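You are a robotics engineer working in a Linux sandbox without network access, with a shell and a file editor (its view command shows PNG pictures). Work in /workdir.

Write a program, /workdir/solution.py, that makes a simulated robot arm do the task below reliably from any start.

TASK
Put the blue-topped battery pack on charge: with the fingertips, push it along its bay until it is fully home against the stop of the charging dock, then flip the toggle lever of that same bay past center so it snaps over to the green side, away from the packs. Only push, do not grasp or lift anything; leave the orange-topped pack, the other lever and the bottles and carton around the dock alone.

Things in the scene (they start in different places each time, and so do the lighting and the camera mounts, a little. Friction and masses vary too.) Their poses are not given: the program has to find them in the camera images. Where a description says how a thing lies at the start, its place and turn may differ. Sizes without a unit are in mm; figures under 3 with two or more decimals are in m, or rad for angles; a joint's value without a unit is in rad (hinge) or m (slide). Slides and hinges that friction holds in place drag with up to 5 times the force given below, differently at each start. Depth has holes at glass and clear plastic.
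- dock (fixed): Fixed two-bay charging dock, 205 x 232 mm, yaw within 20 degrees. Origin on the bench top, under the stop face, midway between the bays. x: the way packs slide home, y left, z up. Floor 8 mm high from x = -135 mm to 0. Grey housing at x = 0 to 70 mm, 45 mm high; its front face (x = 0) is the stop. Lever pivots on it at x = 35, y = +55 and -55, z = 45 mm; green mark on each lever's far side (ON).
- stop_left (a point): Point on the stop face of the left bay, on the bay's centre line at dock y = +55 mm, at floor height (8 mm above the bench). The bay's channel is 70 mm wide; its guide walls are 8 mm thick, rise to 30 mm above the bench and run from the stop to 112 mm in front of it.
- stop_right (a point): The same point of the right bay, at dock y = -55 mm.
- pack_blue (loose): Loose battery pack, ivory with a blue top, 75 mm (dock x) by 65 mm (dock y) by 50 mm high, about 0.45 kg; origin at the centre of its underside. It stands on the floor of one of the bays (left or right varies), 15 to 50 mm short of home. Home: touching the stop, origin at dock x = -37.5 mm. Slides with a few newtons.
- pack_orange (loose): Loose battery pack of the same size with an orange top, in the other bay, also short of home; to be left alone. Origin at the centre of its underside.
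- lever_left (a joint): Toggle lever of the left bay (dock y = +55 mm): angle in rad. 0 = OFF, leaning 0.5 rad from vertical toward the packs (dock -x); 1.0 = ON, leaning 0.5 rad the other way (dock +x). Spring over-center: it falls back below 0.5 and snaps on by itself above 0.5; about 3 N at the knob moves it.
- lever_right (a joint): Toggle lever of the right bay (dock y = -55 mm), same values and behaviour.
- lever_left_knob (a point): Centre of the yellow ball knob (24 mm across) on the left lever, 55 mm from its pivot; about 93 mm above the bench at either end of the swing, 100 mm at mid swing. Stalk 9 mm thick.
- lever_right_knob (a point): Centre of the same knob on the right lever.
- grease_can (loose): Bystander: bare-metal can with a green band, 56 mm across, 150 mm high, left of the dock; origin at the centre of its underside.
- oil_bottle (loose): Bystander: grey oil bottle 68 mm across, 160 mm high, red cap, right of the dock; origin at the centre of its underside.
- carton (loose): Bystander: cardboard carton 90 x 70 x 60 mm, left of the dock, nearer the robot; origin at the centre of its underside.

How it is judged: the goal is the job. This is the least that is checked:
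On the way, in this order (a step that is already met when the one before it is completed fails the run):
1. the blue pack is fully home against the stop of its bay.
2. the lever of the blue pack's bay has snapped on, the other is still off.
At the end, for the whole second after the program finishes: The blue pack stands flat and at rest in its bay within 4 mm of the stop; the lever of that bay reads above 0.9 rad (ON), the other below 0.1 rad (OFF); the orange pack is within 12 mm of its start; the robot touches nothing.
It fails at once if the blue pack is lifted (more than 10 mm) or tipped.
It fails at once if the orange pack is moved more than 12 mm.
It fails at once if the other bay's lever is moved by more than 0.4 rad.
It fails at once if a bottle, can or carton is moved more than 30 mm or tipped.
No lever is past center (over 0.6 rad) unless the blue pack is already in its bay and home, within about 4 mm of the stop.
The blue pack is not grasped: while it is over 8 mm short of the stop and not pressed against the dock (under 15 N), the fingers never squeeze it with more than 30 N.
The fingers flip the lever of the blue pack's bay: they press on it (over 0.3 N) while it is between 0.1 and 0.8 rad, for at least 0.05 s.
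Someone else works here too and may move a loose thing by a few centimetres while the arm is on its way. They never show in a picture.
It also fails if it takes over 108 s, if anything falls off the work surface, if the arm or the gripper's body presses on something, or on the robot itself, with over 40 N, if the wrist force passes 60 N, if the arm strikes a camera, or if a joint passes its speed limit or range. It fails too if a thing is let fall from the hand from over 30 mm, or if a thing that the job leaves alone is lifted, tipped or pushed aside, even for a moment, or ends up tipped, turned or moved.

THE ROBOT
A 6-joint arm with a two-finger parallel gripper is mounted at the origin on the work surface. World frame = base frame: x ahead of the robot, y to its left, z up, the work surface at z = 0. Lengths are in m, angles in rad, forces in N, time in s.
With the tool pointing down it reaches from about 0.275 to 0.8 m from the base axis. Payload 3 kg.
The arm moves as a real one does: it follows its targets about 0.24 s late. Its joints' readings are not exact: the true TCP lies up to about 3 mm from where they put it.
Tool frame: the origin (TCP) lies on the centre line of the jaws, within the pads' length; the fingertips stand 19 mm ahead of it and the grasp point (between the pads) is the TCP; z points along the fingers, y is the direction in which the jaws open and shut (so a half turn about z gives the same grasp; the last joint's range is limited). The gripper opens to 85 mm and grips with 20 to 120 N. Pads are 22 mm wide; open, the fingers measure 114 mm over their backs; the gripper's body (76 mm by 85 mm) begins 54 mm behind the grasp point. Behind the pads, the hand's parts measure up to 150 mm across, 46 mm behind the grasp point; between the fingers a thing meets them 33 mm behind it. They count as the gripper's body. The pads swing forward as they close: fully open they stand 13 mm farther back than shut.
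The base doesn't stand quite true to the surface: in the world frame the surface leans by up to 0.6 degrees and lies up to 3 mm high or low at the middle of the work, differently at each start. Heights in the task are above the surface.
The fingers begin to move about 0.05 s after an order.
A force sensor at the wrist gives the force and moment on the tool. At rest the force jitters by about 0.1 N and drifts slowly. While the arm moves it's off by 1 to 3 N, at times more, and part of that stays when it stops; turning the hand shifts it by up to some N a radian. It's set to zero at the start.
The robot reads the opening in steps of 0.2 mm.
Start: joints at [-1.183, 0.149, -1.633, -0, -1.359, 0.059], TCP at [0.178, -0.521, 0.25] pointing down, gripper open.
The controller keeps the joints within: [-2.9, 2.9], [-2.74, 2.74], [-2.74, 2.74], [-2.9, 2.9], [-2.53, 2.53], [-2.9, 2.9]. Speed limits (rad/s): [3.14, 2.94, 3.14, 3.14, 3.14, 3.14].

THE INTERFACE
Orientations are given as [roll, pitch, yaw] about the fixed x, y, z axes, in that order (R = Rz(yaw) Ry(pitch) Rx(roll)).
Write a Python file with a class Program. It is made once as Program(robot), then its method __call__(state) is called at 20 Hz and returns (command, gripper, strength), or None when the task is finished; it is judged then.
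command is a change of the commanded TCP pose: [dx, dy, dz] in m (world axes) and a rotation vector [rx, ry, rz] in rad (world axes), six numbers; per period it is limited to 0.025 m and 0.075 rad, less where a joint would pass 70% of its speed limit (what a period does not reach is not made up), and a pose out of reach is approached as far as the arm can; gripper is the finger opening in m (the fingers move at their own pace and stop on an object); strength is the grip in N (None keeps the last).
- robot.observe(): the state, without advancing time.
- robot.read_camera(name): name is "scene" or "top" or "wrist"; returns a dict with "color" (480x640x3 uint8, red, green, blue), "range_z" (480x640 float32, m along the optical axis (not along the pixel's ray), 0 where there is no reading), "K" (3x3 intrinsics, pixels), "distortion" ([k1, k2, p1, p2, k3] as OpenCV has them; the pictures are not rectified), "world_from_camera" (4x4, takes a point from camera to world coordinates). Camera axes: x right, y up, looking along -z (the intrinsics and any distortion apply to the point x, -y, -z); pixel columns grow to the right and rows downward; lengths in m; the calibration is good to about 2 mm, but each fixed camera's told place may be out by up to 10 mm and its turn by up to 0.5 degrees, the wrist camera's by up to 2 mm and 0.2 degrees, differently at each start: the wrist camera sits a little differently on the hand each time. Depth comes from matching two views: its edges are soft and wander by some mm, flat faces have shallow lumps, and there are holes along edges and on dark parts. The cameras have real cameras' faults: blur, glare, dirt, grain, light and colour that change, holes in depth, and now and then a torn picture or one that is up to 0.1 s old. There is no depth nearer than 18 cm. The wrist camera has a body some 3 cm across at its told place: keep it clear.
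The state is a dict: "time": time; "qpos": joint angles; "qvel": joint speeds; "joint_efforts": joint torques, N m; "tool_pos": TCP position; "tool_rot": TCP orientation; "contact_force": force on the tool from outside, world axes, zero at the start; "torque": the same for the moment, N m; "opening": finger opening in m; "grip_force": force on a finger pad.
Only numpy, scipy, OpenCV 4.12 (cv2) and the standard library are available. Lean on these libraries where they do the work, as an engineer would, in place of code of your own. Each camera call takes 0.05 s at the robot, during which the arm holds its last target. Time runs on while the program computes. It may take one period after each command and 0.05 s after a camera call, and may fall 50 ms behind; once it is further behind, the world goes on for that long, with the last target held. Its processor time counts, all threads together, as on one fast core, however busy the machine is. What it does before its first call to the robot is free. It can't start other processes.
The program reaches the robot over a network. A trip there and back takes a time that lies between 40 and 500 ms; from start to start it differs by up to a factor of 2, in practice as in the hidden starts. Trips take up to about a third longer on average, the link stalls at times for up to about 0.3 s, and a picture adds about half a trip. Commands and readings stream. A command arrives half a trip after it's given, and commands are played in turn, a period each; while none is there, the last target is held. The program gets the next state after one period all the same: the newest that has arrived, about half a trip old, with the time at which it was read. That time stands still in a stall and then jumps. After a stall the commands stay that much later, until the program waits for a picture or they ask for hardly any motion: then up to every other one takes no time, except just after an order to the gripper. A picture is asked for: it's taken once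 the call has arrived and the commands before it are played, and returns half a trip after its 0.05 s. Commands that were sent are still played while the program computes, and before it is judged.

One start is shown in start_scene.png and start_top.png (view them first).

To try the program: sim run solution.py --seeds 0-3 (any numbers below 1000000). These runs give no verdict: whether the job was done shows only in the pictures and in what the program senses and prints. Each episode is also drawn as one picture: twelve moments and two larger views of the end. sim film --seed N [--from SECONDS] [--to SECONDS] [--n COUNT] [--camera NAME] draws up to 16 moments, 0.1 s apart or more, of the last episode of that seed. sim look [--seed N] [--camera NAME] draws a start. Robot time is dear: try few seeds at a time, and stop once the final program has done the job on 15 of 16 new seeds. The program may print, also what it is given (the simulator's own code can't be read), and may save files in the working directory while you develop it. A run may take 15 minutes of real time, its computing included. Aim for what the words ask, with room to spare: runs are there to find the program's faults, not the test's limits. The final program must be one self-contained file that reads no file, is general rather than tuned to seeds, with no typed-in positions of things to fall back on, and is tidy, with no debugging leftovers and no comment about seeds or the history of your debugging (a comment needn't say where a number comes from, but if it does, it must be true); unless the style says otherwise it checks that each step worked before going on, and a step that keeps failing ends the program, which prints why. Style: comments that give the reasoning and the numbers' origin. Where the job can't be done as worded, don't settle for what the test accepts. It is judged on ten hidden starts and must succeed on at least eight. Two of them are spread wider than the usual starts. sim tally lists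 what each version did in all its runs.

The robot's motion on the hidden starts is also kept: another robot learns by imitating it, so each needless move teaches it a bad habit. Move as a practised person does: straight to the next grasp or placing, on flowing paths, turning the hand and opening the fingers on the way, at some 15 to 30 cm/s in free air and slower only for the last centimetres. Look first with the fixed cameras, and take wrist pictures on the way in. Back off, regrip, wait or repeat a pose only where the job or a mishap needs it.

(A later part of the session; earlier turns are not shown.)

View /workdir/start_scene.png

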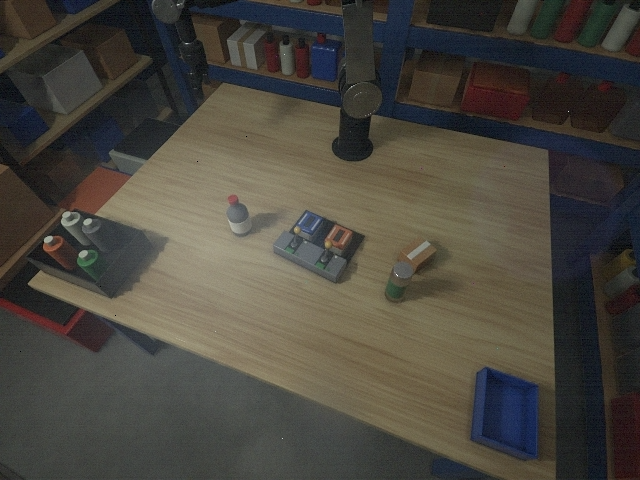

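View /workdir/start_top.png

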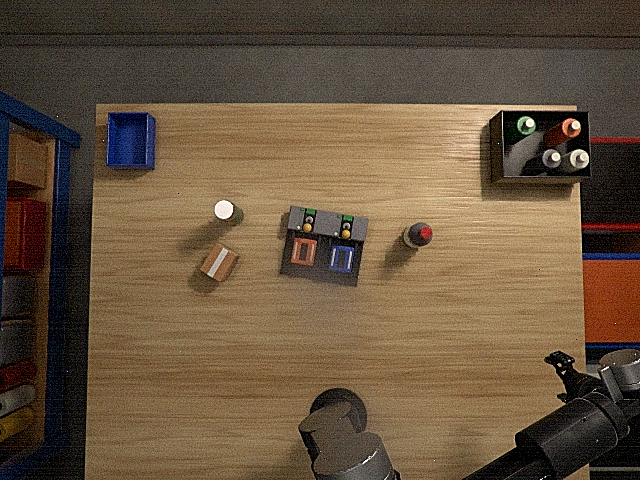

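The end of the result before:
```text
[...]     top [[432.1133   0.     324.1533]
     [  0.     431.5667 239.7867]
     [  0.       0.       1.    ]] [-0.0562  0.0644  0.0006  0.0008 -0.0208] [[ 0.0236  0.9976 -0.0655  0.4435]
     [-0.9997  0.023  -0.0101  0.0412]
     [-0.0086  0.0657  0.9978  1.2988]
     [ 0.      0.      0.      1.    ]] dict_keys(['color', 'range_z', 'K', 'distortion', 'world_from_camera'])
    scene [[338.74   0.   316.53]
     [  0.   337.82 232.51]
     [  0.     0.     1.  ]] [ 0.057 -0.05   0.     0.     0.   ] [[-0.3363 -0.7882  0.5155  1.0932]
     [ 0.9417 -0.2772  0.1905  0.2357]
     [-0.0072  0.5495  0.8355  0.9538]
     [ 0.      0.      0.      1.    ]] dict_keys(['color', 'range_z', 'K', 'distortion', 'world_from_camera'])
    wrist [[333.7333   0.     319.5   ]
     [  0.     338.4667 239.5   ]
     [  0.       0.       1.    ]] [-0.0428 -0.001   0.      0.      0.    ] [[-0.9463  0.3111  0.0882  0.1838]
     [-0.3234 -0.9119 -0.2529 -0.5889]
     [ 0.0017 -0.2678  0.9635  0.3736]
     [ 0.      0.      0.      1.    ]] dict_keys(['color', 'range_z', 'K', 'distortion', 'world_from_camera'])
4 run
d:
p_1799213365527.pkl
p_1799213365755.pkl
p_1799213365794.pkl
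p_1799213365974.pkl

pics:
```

```bash
cd /workdir; cat > v.py <<'E'
import numpy as np,pickle,glob,cv2
def cloud(f):
    h,w=f['range_z'].shape
    u,v=np.meshgrid(np.arange(w),np.arange(h))
    n=cv2.undistortPoints(np.stack([u,v],-1).reshape(-1,1,2).astype(np.float32),f['K'],np.array(f['distortion'])).reshape(h,w,2)
    z=f['range_z']; P=np.stack([n[...,0]*z,-n[...,1]*z,-z],-1); T=f['world_from_camera']
    return P@T[:3,:3].T+T[:3,3]
if __name__=='__main__':
  rows=[]
  for p in sorted(glob.glob('d/p_*')):
    d=pickle.load(open(p,'rb')); r=[]
    for n,(x,y) in (('top',(244,175)),('scene',(240,175))):
        f=d[n];P=cloud(f)
        c=f['color'][y:y+130,x:x+160,::-1]; z=cv2.applyColorMap(np.clip((P[y:y+130,x:x+160,2]+.02)/.14*255,0,255).astype(np.uint8),cv2.COLORMAP_TURBO); z[f['range_z'][y:y+130,x:x+160]==0]=0
        r+=[c,z]
    rows.append(cv2.resize(np.hstack(r),None,fx=2.6,fy=2.6,interpolation=cv2.INTER_CUBIC))
  cv2.imwrite('a.png',np.vstack(rows)); cv2.imwrite('b.png',d['wrist']['color'][...,::-1])
E
python3 v.py
```

View /workdir/a.png

View /workdir/b.png

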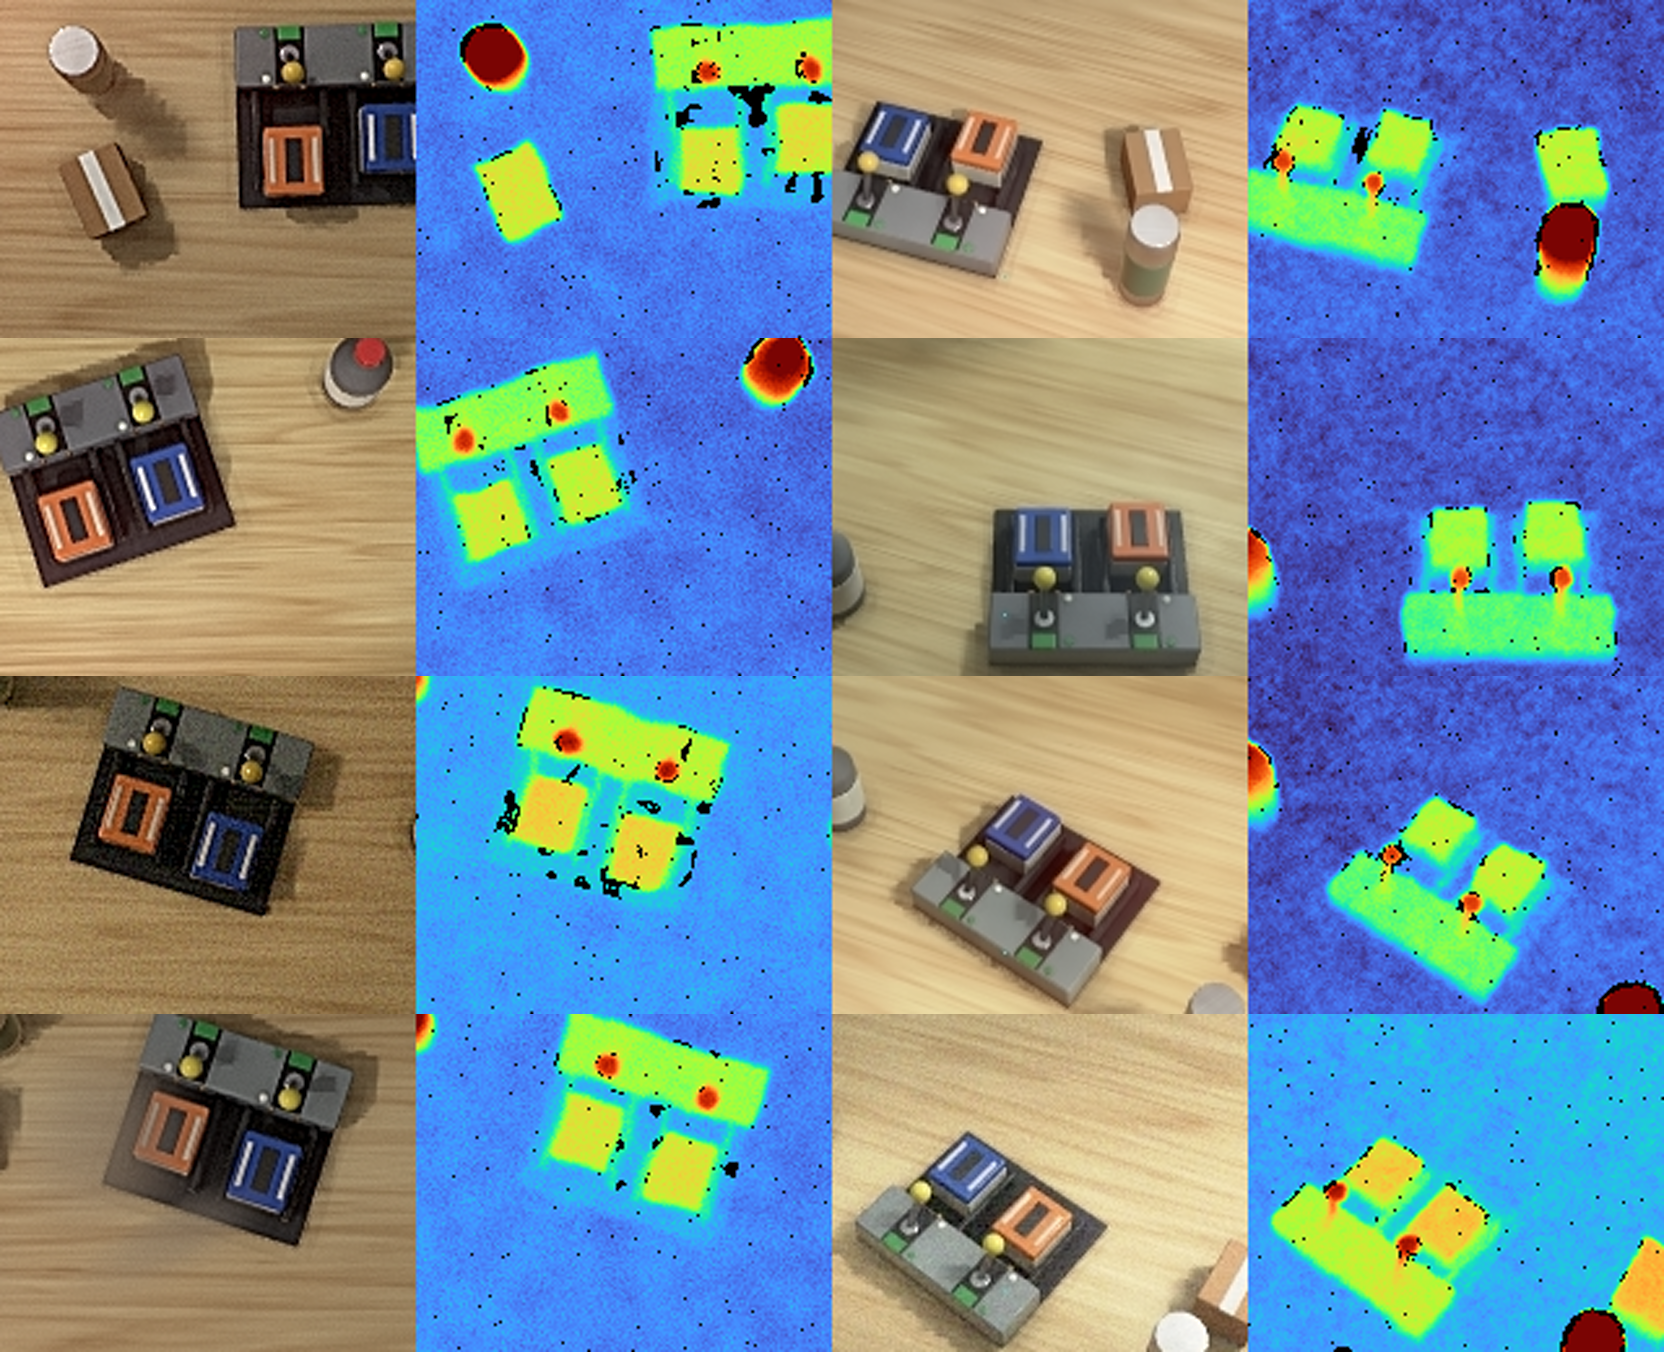

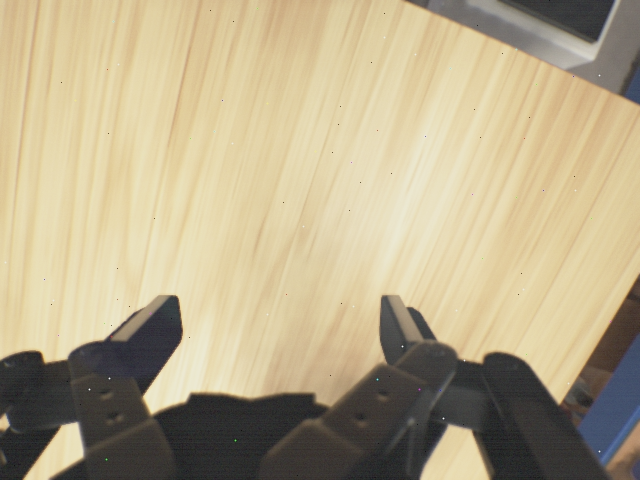

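```bash
cd /workdir; cat > per.py <<'E'
import numpy as np, cv2
from scipy.spatial.transform import Rotation
class View:
    def __init__(s, f, stride=1):
        s.f=f
        z=f['range_z'][::stride,::stride]; v,u=np.nonzero(z>0)
        s.px=np.stack([u,v],1)*stride
        s.origin=f['world_from_camera'][:3,3]
        P=s.origin+s.rays(s.px)*z[v,u,None]
        keep=(P[:,0]>.2)&(P[:,0]<.85)&(abs(P[:,1])<.45)&(P[:,2]>-.04)&(P[:,2]<.2)
        s.P=P[keep]; s.px=s.px[keep]; s.rgb=f['color'][s.px[:,1],s.px[:,0]].astype(float)
        Q=s.P[::7]; A=np.c_[Q[:,:2],np.ones(len(Q))]
        hist,e=np.histogram(Q[:,2],np.arange(-.03,.03,.004))
        pl=np.array([0,0,e[hist.argmax()]+.002])
        for tol in (.012,.006,.004,.003):
            m=abs(Q[:,2]-A@pl)<tol; pl=np.linalg.lstsq(A[m],Q[m,2],rcond=None)[0]
        s.plane=pl; s.h=s.P[:,2]-s.P[:,:2]@pl[:2]-pl[2]
    def rays(s,px):
        n=cv2.undistortPoints(np.float32(px).reshape(-1,1,2),s.f['K'],np.asarray(s.f['distortion'])).reshape(-1,2)
        return np.c_[n[:,0],-n[:,1],-np.ones(len(n))]@s.f['world_from_camera'][:3,:3].T
def model(x,y):
    ay=abs(y); h=np.zeros_like(x); w=((x>-.16)&(x<.095)&(ay<.14)).astype(float)
    h[(x>-.135)&(x<0)&(ay<.116)]=.008
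    off=abs(ay-.055)
    h[(x>-.112)&(x<0)&(off>.035)&(off<.043)]=.03
    h[(x>=0)&(x<.07)&(ay<.116)]=.045
    w[(x<0)&(off<.036)]=0
    core=(x>-.085)&(x<-.055)&(off<.03); h[core]=.058; w[core]=1
    w[(x>-.01)&(x<.075)&(off<.016)]=0
    return h,w
def find(v):
    c=.004; x0,y0=.2,-.45; shp=(163,226)
    i=((v.P[:,0]-x0)/c).astype(int)*shp[1]+((v.P[:,1]-y0)/c).astype(int)
    n=np.bincount(i,minlength=shp[0]*shp[1]).reshape(shp); H=np.bincount(i,np.clip(v.h,0,.07),shp[0]*shp[1]).reshape(shp)/np.maximum(n,1)
    H=np.float32(H); M=np.float32(n>0)
    r=50; gx,gy=np.meshgrid(*[np.arange(-r,r+1)*c]*2,indexing='ij'); best=[]
    cc=lambda a,b: cv2.filter2D(a,-1,np.float32(b),borderType=cv2.BORDER_CONSTANT)
    for a in np.radians(np.arange(-36,37,3)):
        h,w=model(gx*np.cos(a)+gy*np.sin(a),-gx*np.sin(a)+gy*np.cos(a))
        N=cc(M,w); E=(cc(H*H,w)-2*cc(H,w*h)+cc(M,w*h*h))/np.maximum(N,1); E[N<.5*w.sum()]=1
        k=np.unravel_index(E.argmin(),shp); best.append((np.sqrt(E[k]),x0+(k[0]+.5)*c,y0+(k[1]+.5)*c,a))
    return min(best)
if __name__=='__main__':
    import glob,pickle,time
    for p in sorted(glob.glob('d/p_*')):
        d=pickle.load(open(p,'rb'))
        for n in('top','scene'):
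            t=time.process_time(); v=View(d[n]); t1=time.process_time(); print(n,np.round(find(v),4),v.plane.round(4),t1-t,time.process_time()-t1)
E
python3 per.py
```

```text
top [ 0.0061  0.626  -0.092   0.0524] [ 0.0084 -0.0026 -0.0019] 0.18355436000000003 0.5029115799999999
scene [ 0.0065  0.626  -0.084   0.0524] [ 0.0115 -0.0007 -0.0102] 0.05618491999999997 0.5083952599999999
top [0.0064 0.622  0.172  0.3142] [-0.0117  0.0079  0.0061] 0.06915400999999965 0.5107923800000003
scene [0.0062 0.63   0.156  0.3142] [-0.0063  0.004  -0.0035] 0.07378017999999997 0.5071712859999997
top [ 0.0065  0.638   0.044  -0.2618] [0.0063 0.0086 0.0058] 0.07642587999999995 0.5219768400000002
scene [ 0.0063  0.626   0.052  -0.2618] [ 0.0017  0.0152 -0.006 ] 0.08969293 0.5060708100000002
top [ 0.006   0.646   0.     -0.3142] [-0.0027  0.0075  0.0055] 0.08711219999999997 0.5118159100000002
scene [ 0.0063  0.63    0.     -0.3142] [-0.0068  0.0117  0.0151] 0.06341593000000056 0.5178382999999993
```

```bash
cd /workdir; (sed '/^if __name__/,$d' per.py; cat <<'E'
import pickle,time
class Program:
    def __init__(s, robot):
        s.r=robot; s.g=None; s.log=[]; s.d={}
    def __call__(s,st):
        s.st=st
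        if s.g is None: s.g=s.run()
        c=next(s.g,None)
        s.log.append((st,s.p.copy()))
        if c is None:
            s.d['log']=s.log; pickle.dump(s.d,open('/workdir/d/w_%d.pkl'%int(time.time()*1000),'wb'))
        return c
    def go(s,p,R,T):
        p0=s.p.copy(); rv=(R*s.R.inv()).as_rotvec(); n=int(T*20); u=np.linspace(0,1,n+1); u=u*u*(3-2*u)
        for du in np.diff(u):
            s.p=s.p+(p-p0)*du; yield np.r_[(p-p0)*du,rv*du],.006,20
        s.R=R
    def run(s):
        s.p=np.array(s.st['tool_pos']); s.R=Rotation.from_euler('xyz',s.st['tool_rot'])
        s.d['top']=s.r.read_camera('top'); v=View(s.d['top']); e,x,y,a=find(v); s.d['dock']=(x,y,a)
        D=Rotation.from_euler('z',a); o=np.array([x,y,0]); L=D.inv().apply(v.P-o)
        b=[np.mean((v.rgb[:,2]-v.rgb[:,0])[(v.h>.045)&(L[:,0]<-.01)&(L[:,0]>-.14)&(abs(L[:,1]-k*.055)<.035)]) for k in (1,-1)]
        side=1 if b[0]>b[1] else -1; print(e,x,y,a,b); s.d['side']=side
        R=D*Rotation.from_euler('y',-15,degrees=True)*Rotation.from_euler('x',np.pi)
        yield from s.go(o+D.apply([-.13,side*.055,.22]),R,2.8)
        yield from s.go(o+D.apply([-.13,side*.055,.15]),R,.6)
        s.d['w0']=s.r.read_camera('wrist')
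        for i in range(15): yield np.zeros(6),.006,20
        s.d['w1']=s.r.read_camera('wrist')
        yield from s.go(o+D.apply([-.14,side*.055,.11]),R,.6)
        for i in range(10): yield np.zeros(6),.006,20
        s.d['w2']=s.r.read_camera('wrist')
        s.d['top2']=s.r.read_camera('scene')
        yield np.zeros(6),.006,20
E
) > probe2.py; sim run probe2.py --seeds 4-7; cat > v2.py <<'E'
import numpy as np,pickle,glob,cv2
from v import cloud
rows=[]
for p in sorted(glob.glob('d/w_*')):
    d=pickle.load(open(p,'rb')); f=d['w1'];P=cloud(f)
    z=cv2.applyColorMap(np.clip((P[...,2]+.02)/.14*255,0,255).astype(np.uint8),cv2.COLORMAP_TURBO); z[f['range_z']==0]=0
    rows.append(np.hstack([f['color'][...,::-1],z,d['w2']['color'][...,::-1]]))
cv2.imwrite('a.png',np.vstack(rows))
E
python3 v2.py
```

View /workdir/a.png

```text
seed 4: ran (11.38 s, 0.24 s of it while the program computed)
  peaks (forces smoothed over 0.04 s; joint_speed as a share of its limit): {'wrist_N': 1.02, 'joint_speed': 0.26}
  printed:
    0.006029712 0.546 0.008000000000000007 -0.2617993877991494 [np.float64(-65.2023346303502), np.float64(12.176938369781313)]
seed 5: ran (11.56 s, 0.23 s of it while the program computed)
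  peaks (forces smoothed over 0.04 s; joint_speed as a share of its limit): {'wrist_N': 1.03, 'joint_speed': 0.44}
  printed:
    0.0060608243 0.498 0.11200000000000004 -0.15707963267948966 [np.float64(55.42752293577982), np.float64(-81.49230769230769)]
seed 6: ran (11.48 s, 0.23 s of it while the program computed)
  peaks (forces smoothed over 0.04 s; joint_speed as a share of its limit): {'wrist_N': 1.02, 'joint_speed': 0.29}
  printed:
    0.0066880924 0.5820000000000001 -0.016000000000000014 -0.10471975511965978 [np.float64(27.5147347740668), np.float64(-81.1625)]
seed 7: ran (10.11 s, 0.23 s of it while the program computed)
  peaks (forces smoothed over 0.04 s; joint_speed as a share of its limit): {'wrist_N': 1.03, 'joint_speed': 0.29}
  printed:
    0.006109996 0.6060000000000001 0.07600000000000001 -0.20943951023931956 [np.float64(-91.97692307692307), np.float64(32.03730017761989)]
seed 4 drawn, picture: /workdir/pics/film_8_4.png
seed 5 drawn, picture: /workdir/pics/film_8_5.png
seed 6 drawn, picture: /workdir/pics/film_8_6.png
seed 7 drawn, picture: /workdir/pics/film_8_7.png
4 run
```

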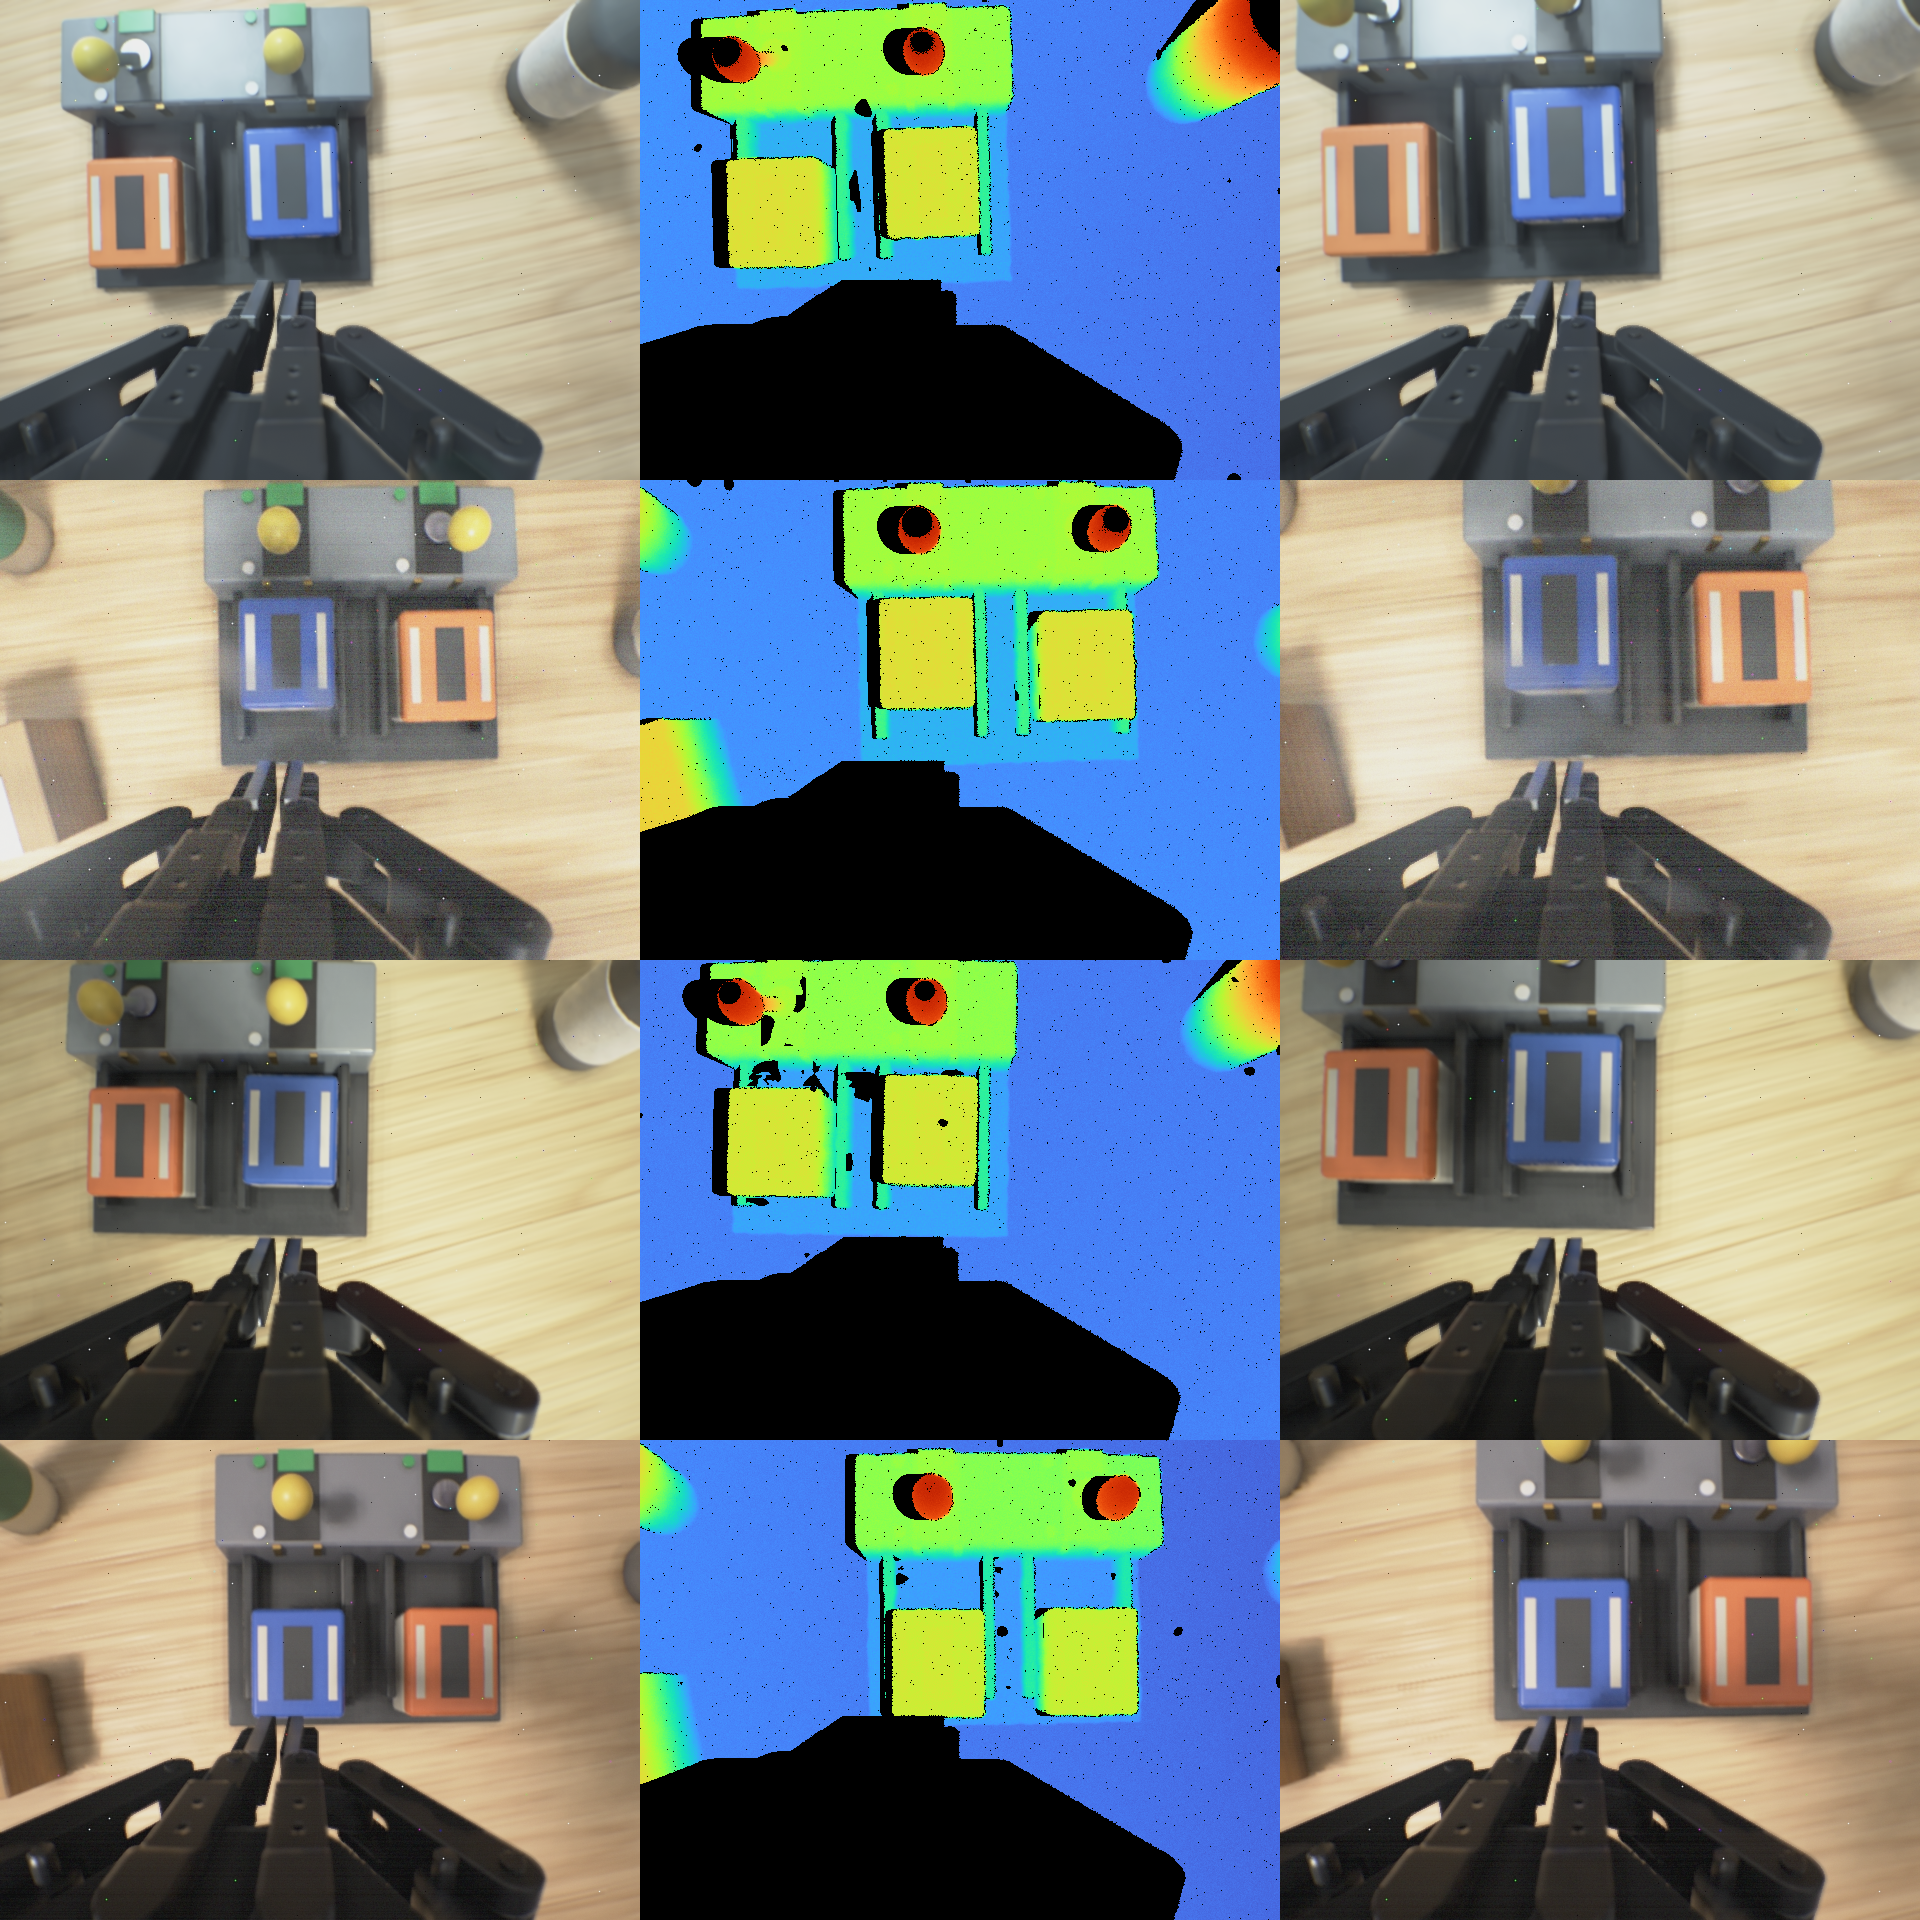

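```bash
cd /workdir; cat > t.py <<'E'
from per import *
import glob,pickle
np.set_printoptions(precision=4,suppress=True,linewidth=170)
def loc(P,d):
    c,s=np.cos(d[2]),np.sin(d[2]); q=P[...,:2]-d[:2]; return q[...,0]*c+q[...,1]*s,-q[...,0]*s+q[...,1]*c
def knobs(v,d):
    hsv=cv2.cvtColor(cv2.GaussianBlur(v.f['color'],(0,0),1.2),cv2.COLOR_RGB2HSV)
    m=cv2.inRange(hsv,(17,80,50),(38,255,255)); out={}
    for c in cv2.findContours(m,cv2.RETR_EXTERNAL,cv2.CHAIN_APPROX_NONE)[0]:
        if len(c)<60: continue
        r=v.rays(c); r/=np.linalg.norm(r,axis=1)[:,None]
        a=np.linalg.lstsq(r,np.ones(len(r)),rcond=None)[0]; ang=np.arccos(min(1,1/np.linalg.norm(a))); a/=np.linalg.norm(a)
        n=np.r_[-v.plane[:2],1]; t=(.0933+v.plane[2]-n@v.origin)/(n@a); p=v.origin+t*a; x,y=loc(p,d)
        if abs(x-.0086)<.03 and abs(abs(y)-.055)<.03 and .008<t*np.sin(ang)<.016: out[np.sign(y)]=p; 
    return out
for p in sorted(glob.glob('d/w_*')):
    d=pickle.load(open(p,'rb')); print(p,np.array(d['dock']))
    for n in ('w0','w1','w2'):
        v=View(d[n]); D=np.array(d['dock']); k=knobs(v,D); 
        if len(k)==2:
            e=k[1]-k[-1]; a=np.arctan2(-e[0],e[1]); o=(k[1]+k[-1])[:2]/2-.0086*np.array([np.cos(a),np.sin(a)]); D=np.r_[o,a]; print(n,'knob',D,np.linalg.norm(e).round(4),v.plane,v.origin)
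        x,y=loc(v.P,D); m=(abs(x)<.014)&(v.h>.02)&(v.h<.036)&(abs(y)<.11)&(abs(abs(abs(y)-.055)-.039)>.009)
        print('   face',np.polyfit(y[m],x[m],1),m.sum(),np.std(x[m]).round(4),end=' ')
        m=(abs(v.h-.045)<.006)&(x>-.005)&(x<.09)&(abs(y)<.14); print('hous',np.percentile(x[m],[.5,99.5]),np.percentile(y[m],[.5,99.5]),np.median(v.h[m]).round(4),end=' ')
        m=(abs(v.h-.058)<.006)&(x<-.002)&(x>-.17)&(abs(y-d['side']*.055)<.045); print('pack',np.percentile(x[m],[1,99]),np.percentile(y[m],[1,99]),np.median(v.h[m]).round(4))
    for i,(st,c) in enumerate(d['log']):
        if i%8==0 and p==sorted(glob.glob('d/w_*'))[1] or i==len(d['log'])-1: print(i,round(st['time'],2),c,st['tool_pos']-c,st['contact_force'],st['qpos'],st['opening'])
E
python3 t.py
```

View /workdir/pics/film_8_5.png

```text
d/w_1799213492557.pkl [ 0.606   0.076  -0.2094]
w0 knob [ 0.6046  0.0804 -0.1762] 0.1099 [ 0.0053  0.011  -0.    ] [0.4972 0.0266 0.3136]
   face [0.0052 0.    ] 1039 0.0016 hous [-0.0006  0.0689] [-0.1128  0.1132] 0.0451 pack [-0.0955 -0.0243] [-0.0852 -0.0234] 0.0581
w1 knob [ 0.6044  0.0801 -0.1726] 0.1105 [0.0052 0.0109 0.    ] [0.4957 0.0264 0.2875]
   face [0.0083 0.0002] 1305 0.0016 hous [-0.0008  0.0691] [-0.1128  0.1124] 0.0451 pack [-0.0954 -0.0247] [-0.0849 -0.023 ] 0.0581
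   face [-0.0288 -0.002 ] 2455 0.0021 hous [-0.0046  0.0355] [-0.1082  0.1166] 0.045 pack [-0.0963 -0.0251] [-0.0838 -0.0217] 0.0581
106 8.43 [0.4576 0.0513 0.11  ] [ 0.0001 -0.0002  0.0006] [-0.647   0.4078  0.2269] [ 0.2563 -0.1274 -2.2491 -0.1649 -0.7908  0.5684] 0.0059830000000000005
d/w_1799213493662.pkl [ 0.582  -0.016  -0.1047]
w0 knob [ 0.5834 -0.0092 -0.0893] 0.1098 [-0.005   0.0061  0.0075] [0.4905 0.0327 0.3137]
   face [-0.0085 -0.0004] 1090 0.0011 hous [-0.0013  0.0689] [-0.1124  0.1143] 0.0451 pack [-0.0894 -0.0184] [0.0237 0.0859] 0.0582
w1 knob [ 0.5834 -0.0094 -0.0877] 0.1098 [-0.0049  0.006   0.0074] [0.489  0.0326 0.2875]
   face [-0.0063 -0.0007] 1483 0.0011 hous [-0.0014  0.0683] [-0.1119  0.1139] 0.0451 pack [-0.0897 -0.0184] [0.0237 0.0861] 0.0581
   face [-0.0171 -0.0007] 2508 0.0029 hous [-0.0021  0.036 ] [-0.1053  0.1203] 0.0451 pack [-0.0906 -0.0189] [0.0291 0.0914] 0.0581
0 0.0 [ 0.1778 -0.5198  0.2497] [-0.0003 -0.0005  0.    ] [0. 0. 0.] [-1.1831  0.1496 -1.6335  0.0001 -1.3595  0.0589] 0.085306
8 1.23 [ 0.197  -0.4807  0.2477] [-0.0194 -0.0396  0.0021] [ 0.0848 -0.0219 -0.0604] [-1.1831  0.1496 -1.6336  0.0001 -1.3595  0.0589] 0.085306
16 1.6 [ 0.2395 -0.394   0.2432] [-0.0619 -0.1263  0.0065] [-0.0475  0.0312  0.0545] [-1.1831  0.1496 -1.6336  0.0001 -1.3595  0.0589] 0.071989
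24 2.0 [ 0.2955 -0.2799  0.2373] [-0.1077 -0.2173  0.0119] [ 0.147  -0.4179 -0.3413] [-1.1504  0.0944 -1.6949  0.0033 -1.3433  0.0453] 0.011001
32 2.41 [ 0.3552 -0.1581  0.2309] [-0.1296 -0.2641  0.0147] [-0.2721  0.5203 -1.1622] [-1.0239 -0.0685 -1.8655  0.0191 -1.3028  0.0203] 0.0059830000000000005
40 2.83 [ 0.4088 -0.049   0.2253] [-0.1263 -0.2594  0.0147] [-0.0994 -0.9807  1.411 ] [-0.772  -0.2806 -2.0624  0.0296 -1.2627  0.0409] 0.0059830000000000005
48 3.21 [0.4464 0.0277 0.2213] [-0.1069 -0.2216  0.0125] [0.4637 0.6363 1.9124] [-0.4518 -0.4117 -2.1773  0.0218 -1.2208  0.1413] 0.0059830000000000005
56 3.62 [0.4585 0.0523 0.2186] [-0.0633 -0.1305  0.0115] [-0.9946 -0.2613  1.0207] [-0.0977 -0.4273 -2.2066 -0.0255 -1.1489  0.2771] 0.0059830000000000005
64 4.03 [0.4585 0.0523 0.1609] [-0.0242 -0.0423  0.061 ] [-0.9274 -0.3148 -0.2671] [ 0.1412 -0.3444 -2.173  -0.072  -1.0778  0.3572] 0.0059830000000000005
72 5.33 [0.4585 0.0523 0.15  ] [ 0.0005 -0.0001  0.0016] [-1.144  -0.0743 -0.1381] [ 0.2397 -0.195  -2.2107 -0.1141 -0.8798  0.4064] 0.0059830000000000005
80 5.77 [0.4585 0.0523 0.15  ] [ 0.0001 -0.0002  0.0006] [-1.0102 -0.1627  0.206 ] [ 0.2398 -0.1941 -2.212  -0.1142 -0.8787  0.4065] 0.0059830000000000005
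88 6.97 [0.4535 0.0528 0.13  ] [ 0.005  -0.0008  0.0205] [-0.9642 -0.0977  0.0934] [ 0.2398 -0.194  -2.2121 -0.1142 -0.8787  0.4066] 0.0059830000000000005
96 7.39 [0.4485 0.0533 0.11  ] [ 0.01   -0.0013  0.0405] [-0.8968 -0.0678  0.0411] [ 0.2398 -0.194  -2.2121 -0.1142 -0.8787  0.4066] 0.0059830000000000005
104 7.8 [0.4485 0.0533 0.11  ] [ 0.0063 -0.0009  0.0252] [-0.8971 -0.2092  0.2291] [ 0.2431 -0.1826 -2.2368 -0.1191 -0.843   0.4162] 0.0059830000000000005
106 9.65 [0.4485 0.0533 0.11  ] [ 0.0001 -0.0002  0.0005] [-0.9132 -0.0114  0.0174] [ 0.2486 -0.1604 -2.2744 -0.1276 -0.7844  0.4326] 0.0059830000000000005
d/w_1799213493810.pkl [ 0.546   0.008  -0.2618]
w0 knob [ 0.5536  0.0098 -0.2721] 0.1105 [-0.0034  0.0018  0.0036] [ 0.4346 -0.0357  0.3131]
   face [ 0.0036 -0.0009] 1104 0.0016 hous [-0.0015  0.0689] [-0.1138  0.1129] 0.0454 pack [-0.0941 -0.0225] [-0.0863 -0.024 ] 0.0584
w1 knob [ 0.5536  0.0097 -0.2733] 0.1108 [-0.0033  0.0018  0.0037] [ 0.4333 -0.0353  0.2875]
   face [ 0.0035 -0.0007] 1451 0.0015 hous [-0.0014  0.0681] [-0.1144  0.1123] 0.0453 pack [-0.0941 -0.0224] [-0.0864 -0.024 ] 0.0584
   face [0.0132 0.0062] 2465 0.002 hous [0.0045 0.0377] [-0.1109  0.1161] 0.0452 pack [-0.0882 -0.0166] [-0.0823 -0.0201] 0.0584
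106 9.54 [ 0.3965 -0.0089  0.11  ] [ 0.0001 -0.0002  0.0006] [ 0.5406 -0.2827  0.2142] [ 0.1336 -0.3357 -2.4137 -0.1367 -0.8249  0.4763] 0.0059830000000000005
d/w_1799213493898.pkl [ 0.498   0.112  -0.1571]
w0 knob [ 0.4961  0.1125 -0.1438] 0.1097 [-0.0004  0.0135 -0.0011] [0.4089 0.1661 0.3138]
   face [ 0.0005 -0.0001] 1015 0.0007 hous [-0.0008  0.0688] [-0.112   0.1139] 0.0451 pack [-0.1208 -0.0501] [0.0242 0.0858] 0.0581
w1 knob [0.5093 0.0952 0.0772] 0.139 [-0.0005  0.0134 -0.0011] [0.4074 0.1658 0.2875]
   face [ 0.1293 -0.0111] 781 0.0054 hous [-0.0046  0.074 ] [-0.1018  0.1258] 0.0451 pack [-0.1337 -0.0482] [0.0105 0.0995] 0.0581
w2 knob [ 0.4902  0.1134 -0.1372] 0.1079 [-0.0003  0.0133 -0.0012] [0.3979 0.167  0.2479]
   face [0.0048 0.0058] 2373 0.0007 hous [0.0043 0.0465] [-0.1124  0.113 ] 0.045 pack [-0.1147 -0.0438] [0.0238 0.0857] 0.058
106 9.66 [0.3683 0.1882 0.11  ] [ 0.0001 -0.0002  0.0005] [-0.5075 -0.4629  0.0416] [ 0.6886 -0.2297 -2.3448 -0.258  -0.8666  0.9976] 0.0059830000000000005
```

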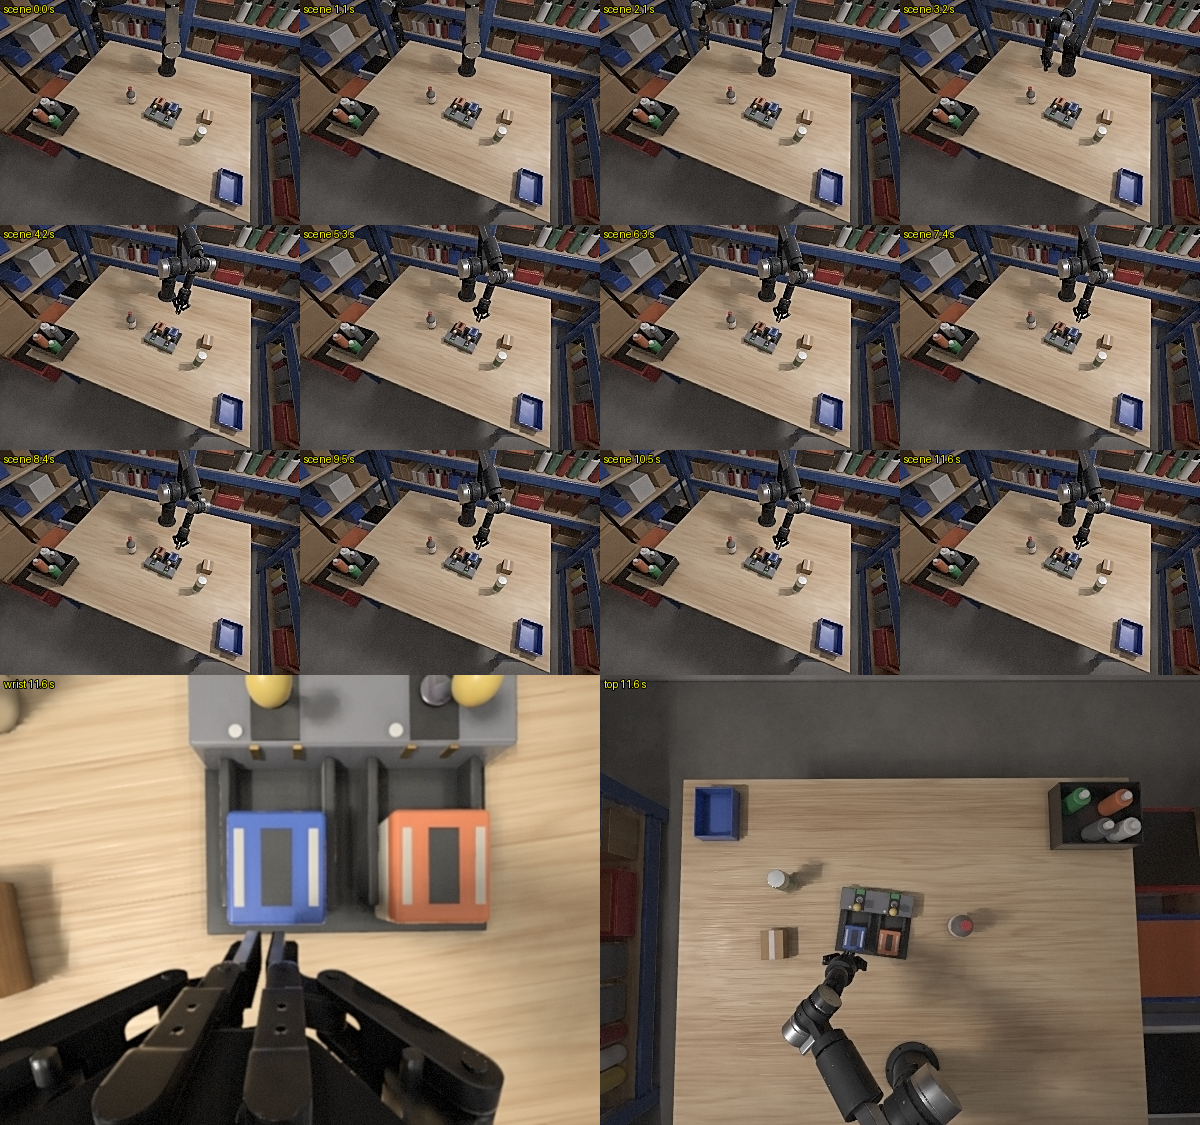

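```bash
cd /workdir; cat > k.py <<'E'
import numpy as np,glob,pickle
from scipy.spatial.transform import Rotation as R
from scipy.optimize import least_squares
S=[st for p in glob.glob('d/w_*') for st,_ in pickle.load(open(p,'rb'))['log']]
q=np.array([s['qpos'] for s in S]);P=np.array([s['tool_pos'] for s in S]);Z=R.from_euler('xyz',[s['tool_rot'] for s in S]).apply([0,0,1])
def pl(k,q2,q3):
    a=q2-q3
    return np.array([k[1]*np.sin(q2)+k[2]*np.sin(a)+k[3]*np.cos(a)+k[5], k[0]+k[1]*np.cos(q2)+k[2]*np.cos(a)-k[3]*np.sin(a)])
def res(k):
    W=P-k[4]*Z; r,z=pl(k,q[:,1],q[:,2]); return np.r_[r*np.cos(q[:,0])-W[:,0],r*np.sin(q[:,0])-W[:,1],z-W[:,2]]
o=least_squares(res,[.3,.4,.4,0,.3,0]);k=o.x;print(k.round(4),abs(o.fun).max())
for tilt in(0,10,15):
  for r,z in((.275,.04),(.275,.15),(.30,.04),(.33,.04),(.33,.15),(.72,.1),(.8,.1)):
    t=np.radians(tilt);w=np.array([r-k[4]*np.sin(t),z+k[4]*np.cos(t)]);s=least_squares(lambda x:pl(k,*x)-w,[0,-2]);print(tilt,r,z,s.x.round(2),s.cost.round(6))
E
python3 k.py
```

```text
[ 0.5038  0.4337  0.531   0.0763  0.4951 -0.0182] 0.033950141445528936
0 0.275 0.04 [-0.16 -2.42] 0.0
0 0.275 0.15 [-0.43 -2.35] 0.0
0 0.3 0.04 [-0.09 -2.36] 0.0
0 0.33 0.04 [-0.02 -2.29] 0.0
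0 0.33 0.15 [-0.26 -2.23] 0.0
0 0.72 0.1 [ 0.66 -1.26] 0.0
0 0.8 0.1 [ 0.83 -0.98] 0.0
10 0.275 0.04 [-0.43 -2.62] 0.0
10 0.275 0.15 [-0.76 -2.53] 0.0
10 0.3 0.04 [-0.33 -2.56] 0.0
10 0.33 0.04 [-0.22 -2.49] 0.0
10 0.33 0.15 [-0.52 -2.42] 0.0
10 0.72 0.1 [ 0.5  -1.52] 0.0
10 0.8 0.1 [ 0.65 -1.28] 0.0
15 0.275 0.04 [-0.61 -2.73] 0.0
15 0.275 0.15 [-0.97 -2.62] 0.0
15 0.3 0.04 [-0.47 -2.66] 0.0
15 0.33 0.04 [-0.34 -2.59] 0.0
15 0.33 0.15 [-0.68 -2.52] 0.0
15 0.72 0.1 [ 0.43 -1.64] 0.0
15 0.8 0.1 [ 0.58 -1.42] 0.0
```

```bash
cd /workdir; cat > k.py <<'E'
import numpy as np,glob,pickle
from scipy.spatial.transform import Rotation as R
from scipy.optimize import least_squares
S=[st for p in glob.glob('d/w_*') for st,_ in pickle.load(open(p,'rb'))['log']]
q=np.array([s['qpos'] for s in S]);P=np.array([s['tool_pos'] for s in S]);RT=R.from_euler('xyz',[s['tool_rot'] for s in S])
def ch(q,s4,s6):
    r=R.identity(len(q));o=[]
    for i,(a,s) in enumerate(zip('zyyzyz',(1,1,-1,s4,-1,s6))): r=r*R.from_euler(a,s*q[:,i:i+1]);o.append(r)
    return o
b=min(((np.std((ch(q,a,c)[-1].inv()*RT).as_matrix(),0).max(),a,c) for a in(1,-1) for c in(1,-1)));print(b)
def A(q):
    o=[r.as_matrix() for r in ch(q,*b[1:])]
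    return np.stack([o[0][:,:,2],o[1][:,:,2],o[2][:,:,2],o[4][:,:,2],o[0][:,:,1],o[3][:,:,1],o[2][:,:,0],o[1][:,:,0]],-1)
k=np.linalg.lstsq(A(q).reshape(-1,8),P.ravel(),rcond=None)[0];print(k.round(4),abs(A(q)@k-P).max())
R0=(ch(q,*b[1:])[-1].inv()*RT)[0]
for tilt in(0,10,15):
  for r,z in((.275,.04),(.275,.15),(.30,.04),(.33,.04),(.33,.15),(.72,.1)):
    T=R.from_euler('y',-tilt,degrees=True)*R.from_euler('x',np.pi)
    s=least_squares(lambda x:np.r_[(A(x[None])@k)[0]-[r,0,z],(ch(x[None],*b[1:])[-1]*R0*T.inv()).as_rotvec()[0]],q[-1]);print(tilt,r,z,s.x.round(2),s.cost.round(6))
E
python3 k.py
```

```text
(np.float64(2.3700114731701626e-16), 1, 1)
[ 0.283   0.3768  0.5043  0.2996  0.0181 -0.0504 -0.      0.    ] 1.0547118733938987e-15
0 0.275 0.04 [ 0.12 -0.37 -2.56  0.   -0.95  0.12] 0.0
0 0.275 0.15 [ 0.12 -0.59 -2.46  0.   -1.28  0.12] 0.0
0 0.3 0.04 [ 0.11 -0.28 -2.5  -0.   -0.92  0.11] 0.0
0 0.33 0.04 [ 0.1  -0.18 -2.42  0.   -0.9   0.1 ] 0.0
0 0.33 0.15 [ 0.1  -0.39 -2.33  0.   -1.2   0.1 ] 0.0
0 0.72 0.1 [ 0.04  0.71 -1.21  0.   -1.23  0.04] 0.0
10 0.275 0.04 [ 0.15 -0.6  -2.71 -0.03 -0.85  0.17] 0.0
10 0.275 0.15 [ 0.15 -0.82 -2.58 -0.03 -1.2   0.15] 0.0
10 0.3 0.04 [ 0.13 -0.47 -2.64 -0.03 -0.8   0.15] 0.0
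10 0.33 0.04 [ 0.12 -0.34 -2.56 -0.03 -0.75  0.14] 0.0
10 0.33 0.15 [ 0.12 -0.57 -2.46 -0.02 -1.08  0.13] 0.0
10 0.72 0.1 [ 0.05  0.58 -1.41 -0.01 -0.98  0.05] 0.0
15 0.275 0.04 [ 0.16 -0.73 -2.79 -0.06 -0.83  0.2 ] 0.0
15 0.275 0.15 [ 0.16 -0.94 -2.65 -0.05 -1.18  0.18] 0.0
15 0.3 0.04 [ 0.15 -0.58 -2.72 -0.06 -0.74  0.18] 0.0
15 0.33 0.04 [ 0.13 -0.43 -2.64 -0.05 -0.68  0.16] 0.0
15 0.33 0.15 [ 0.13 -0.67 -2.52 -0.04 -1.03  0.14] 0.0
15 0.72 0.1 [ 0.05  0.52 -1.5  -0.02 -0.86  0.06] 0.0
```

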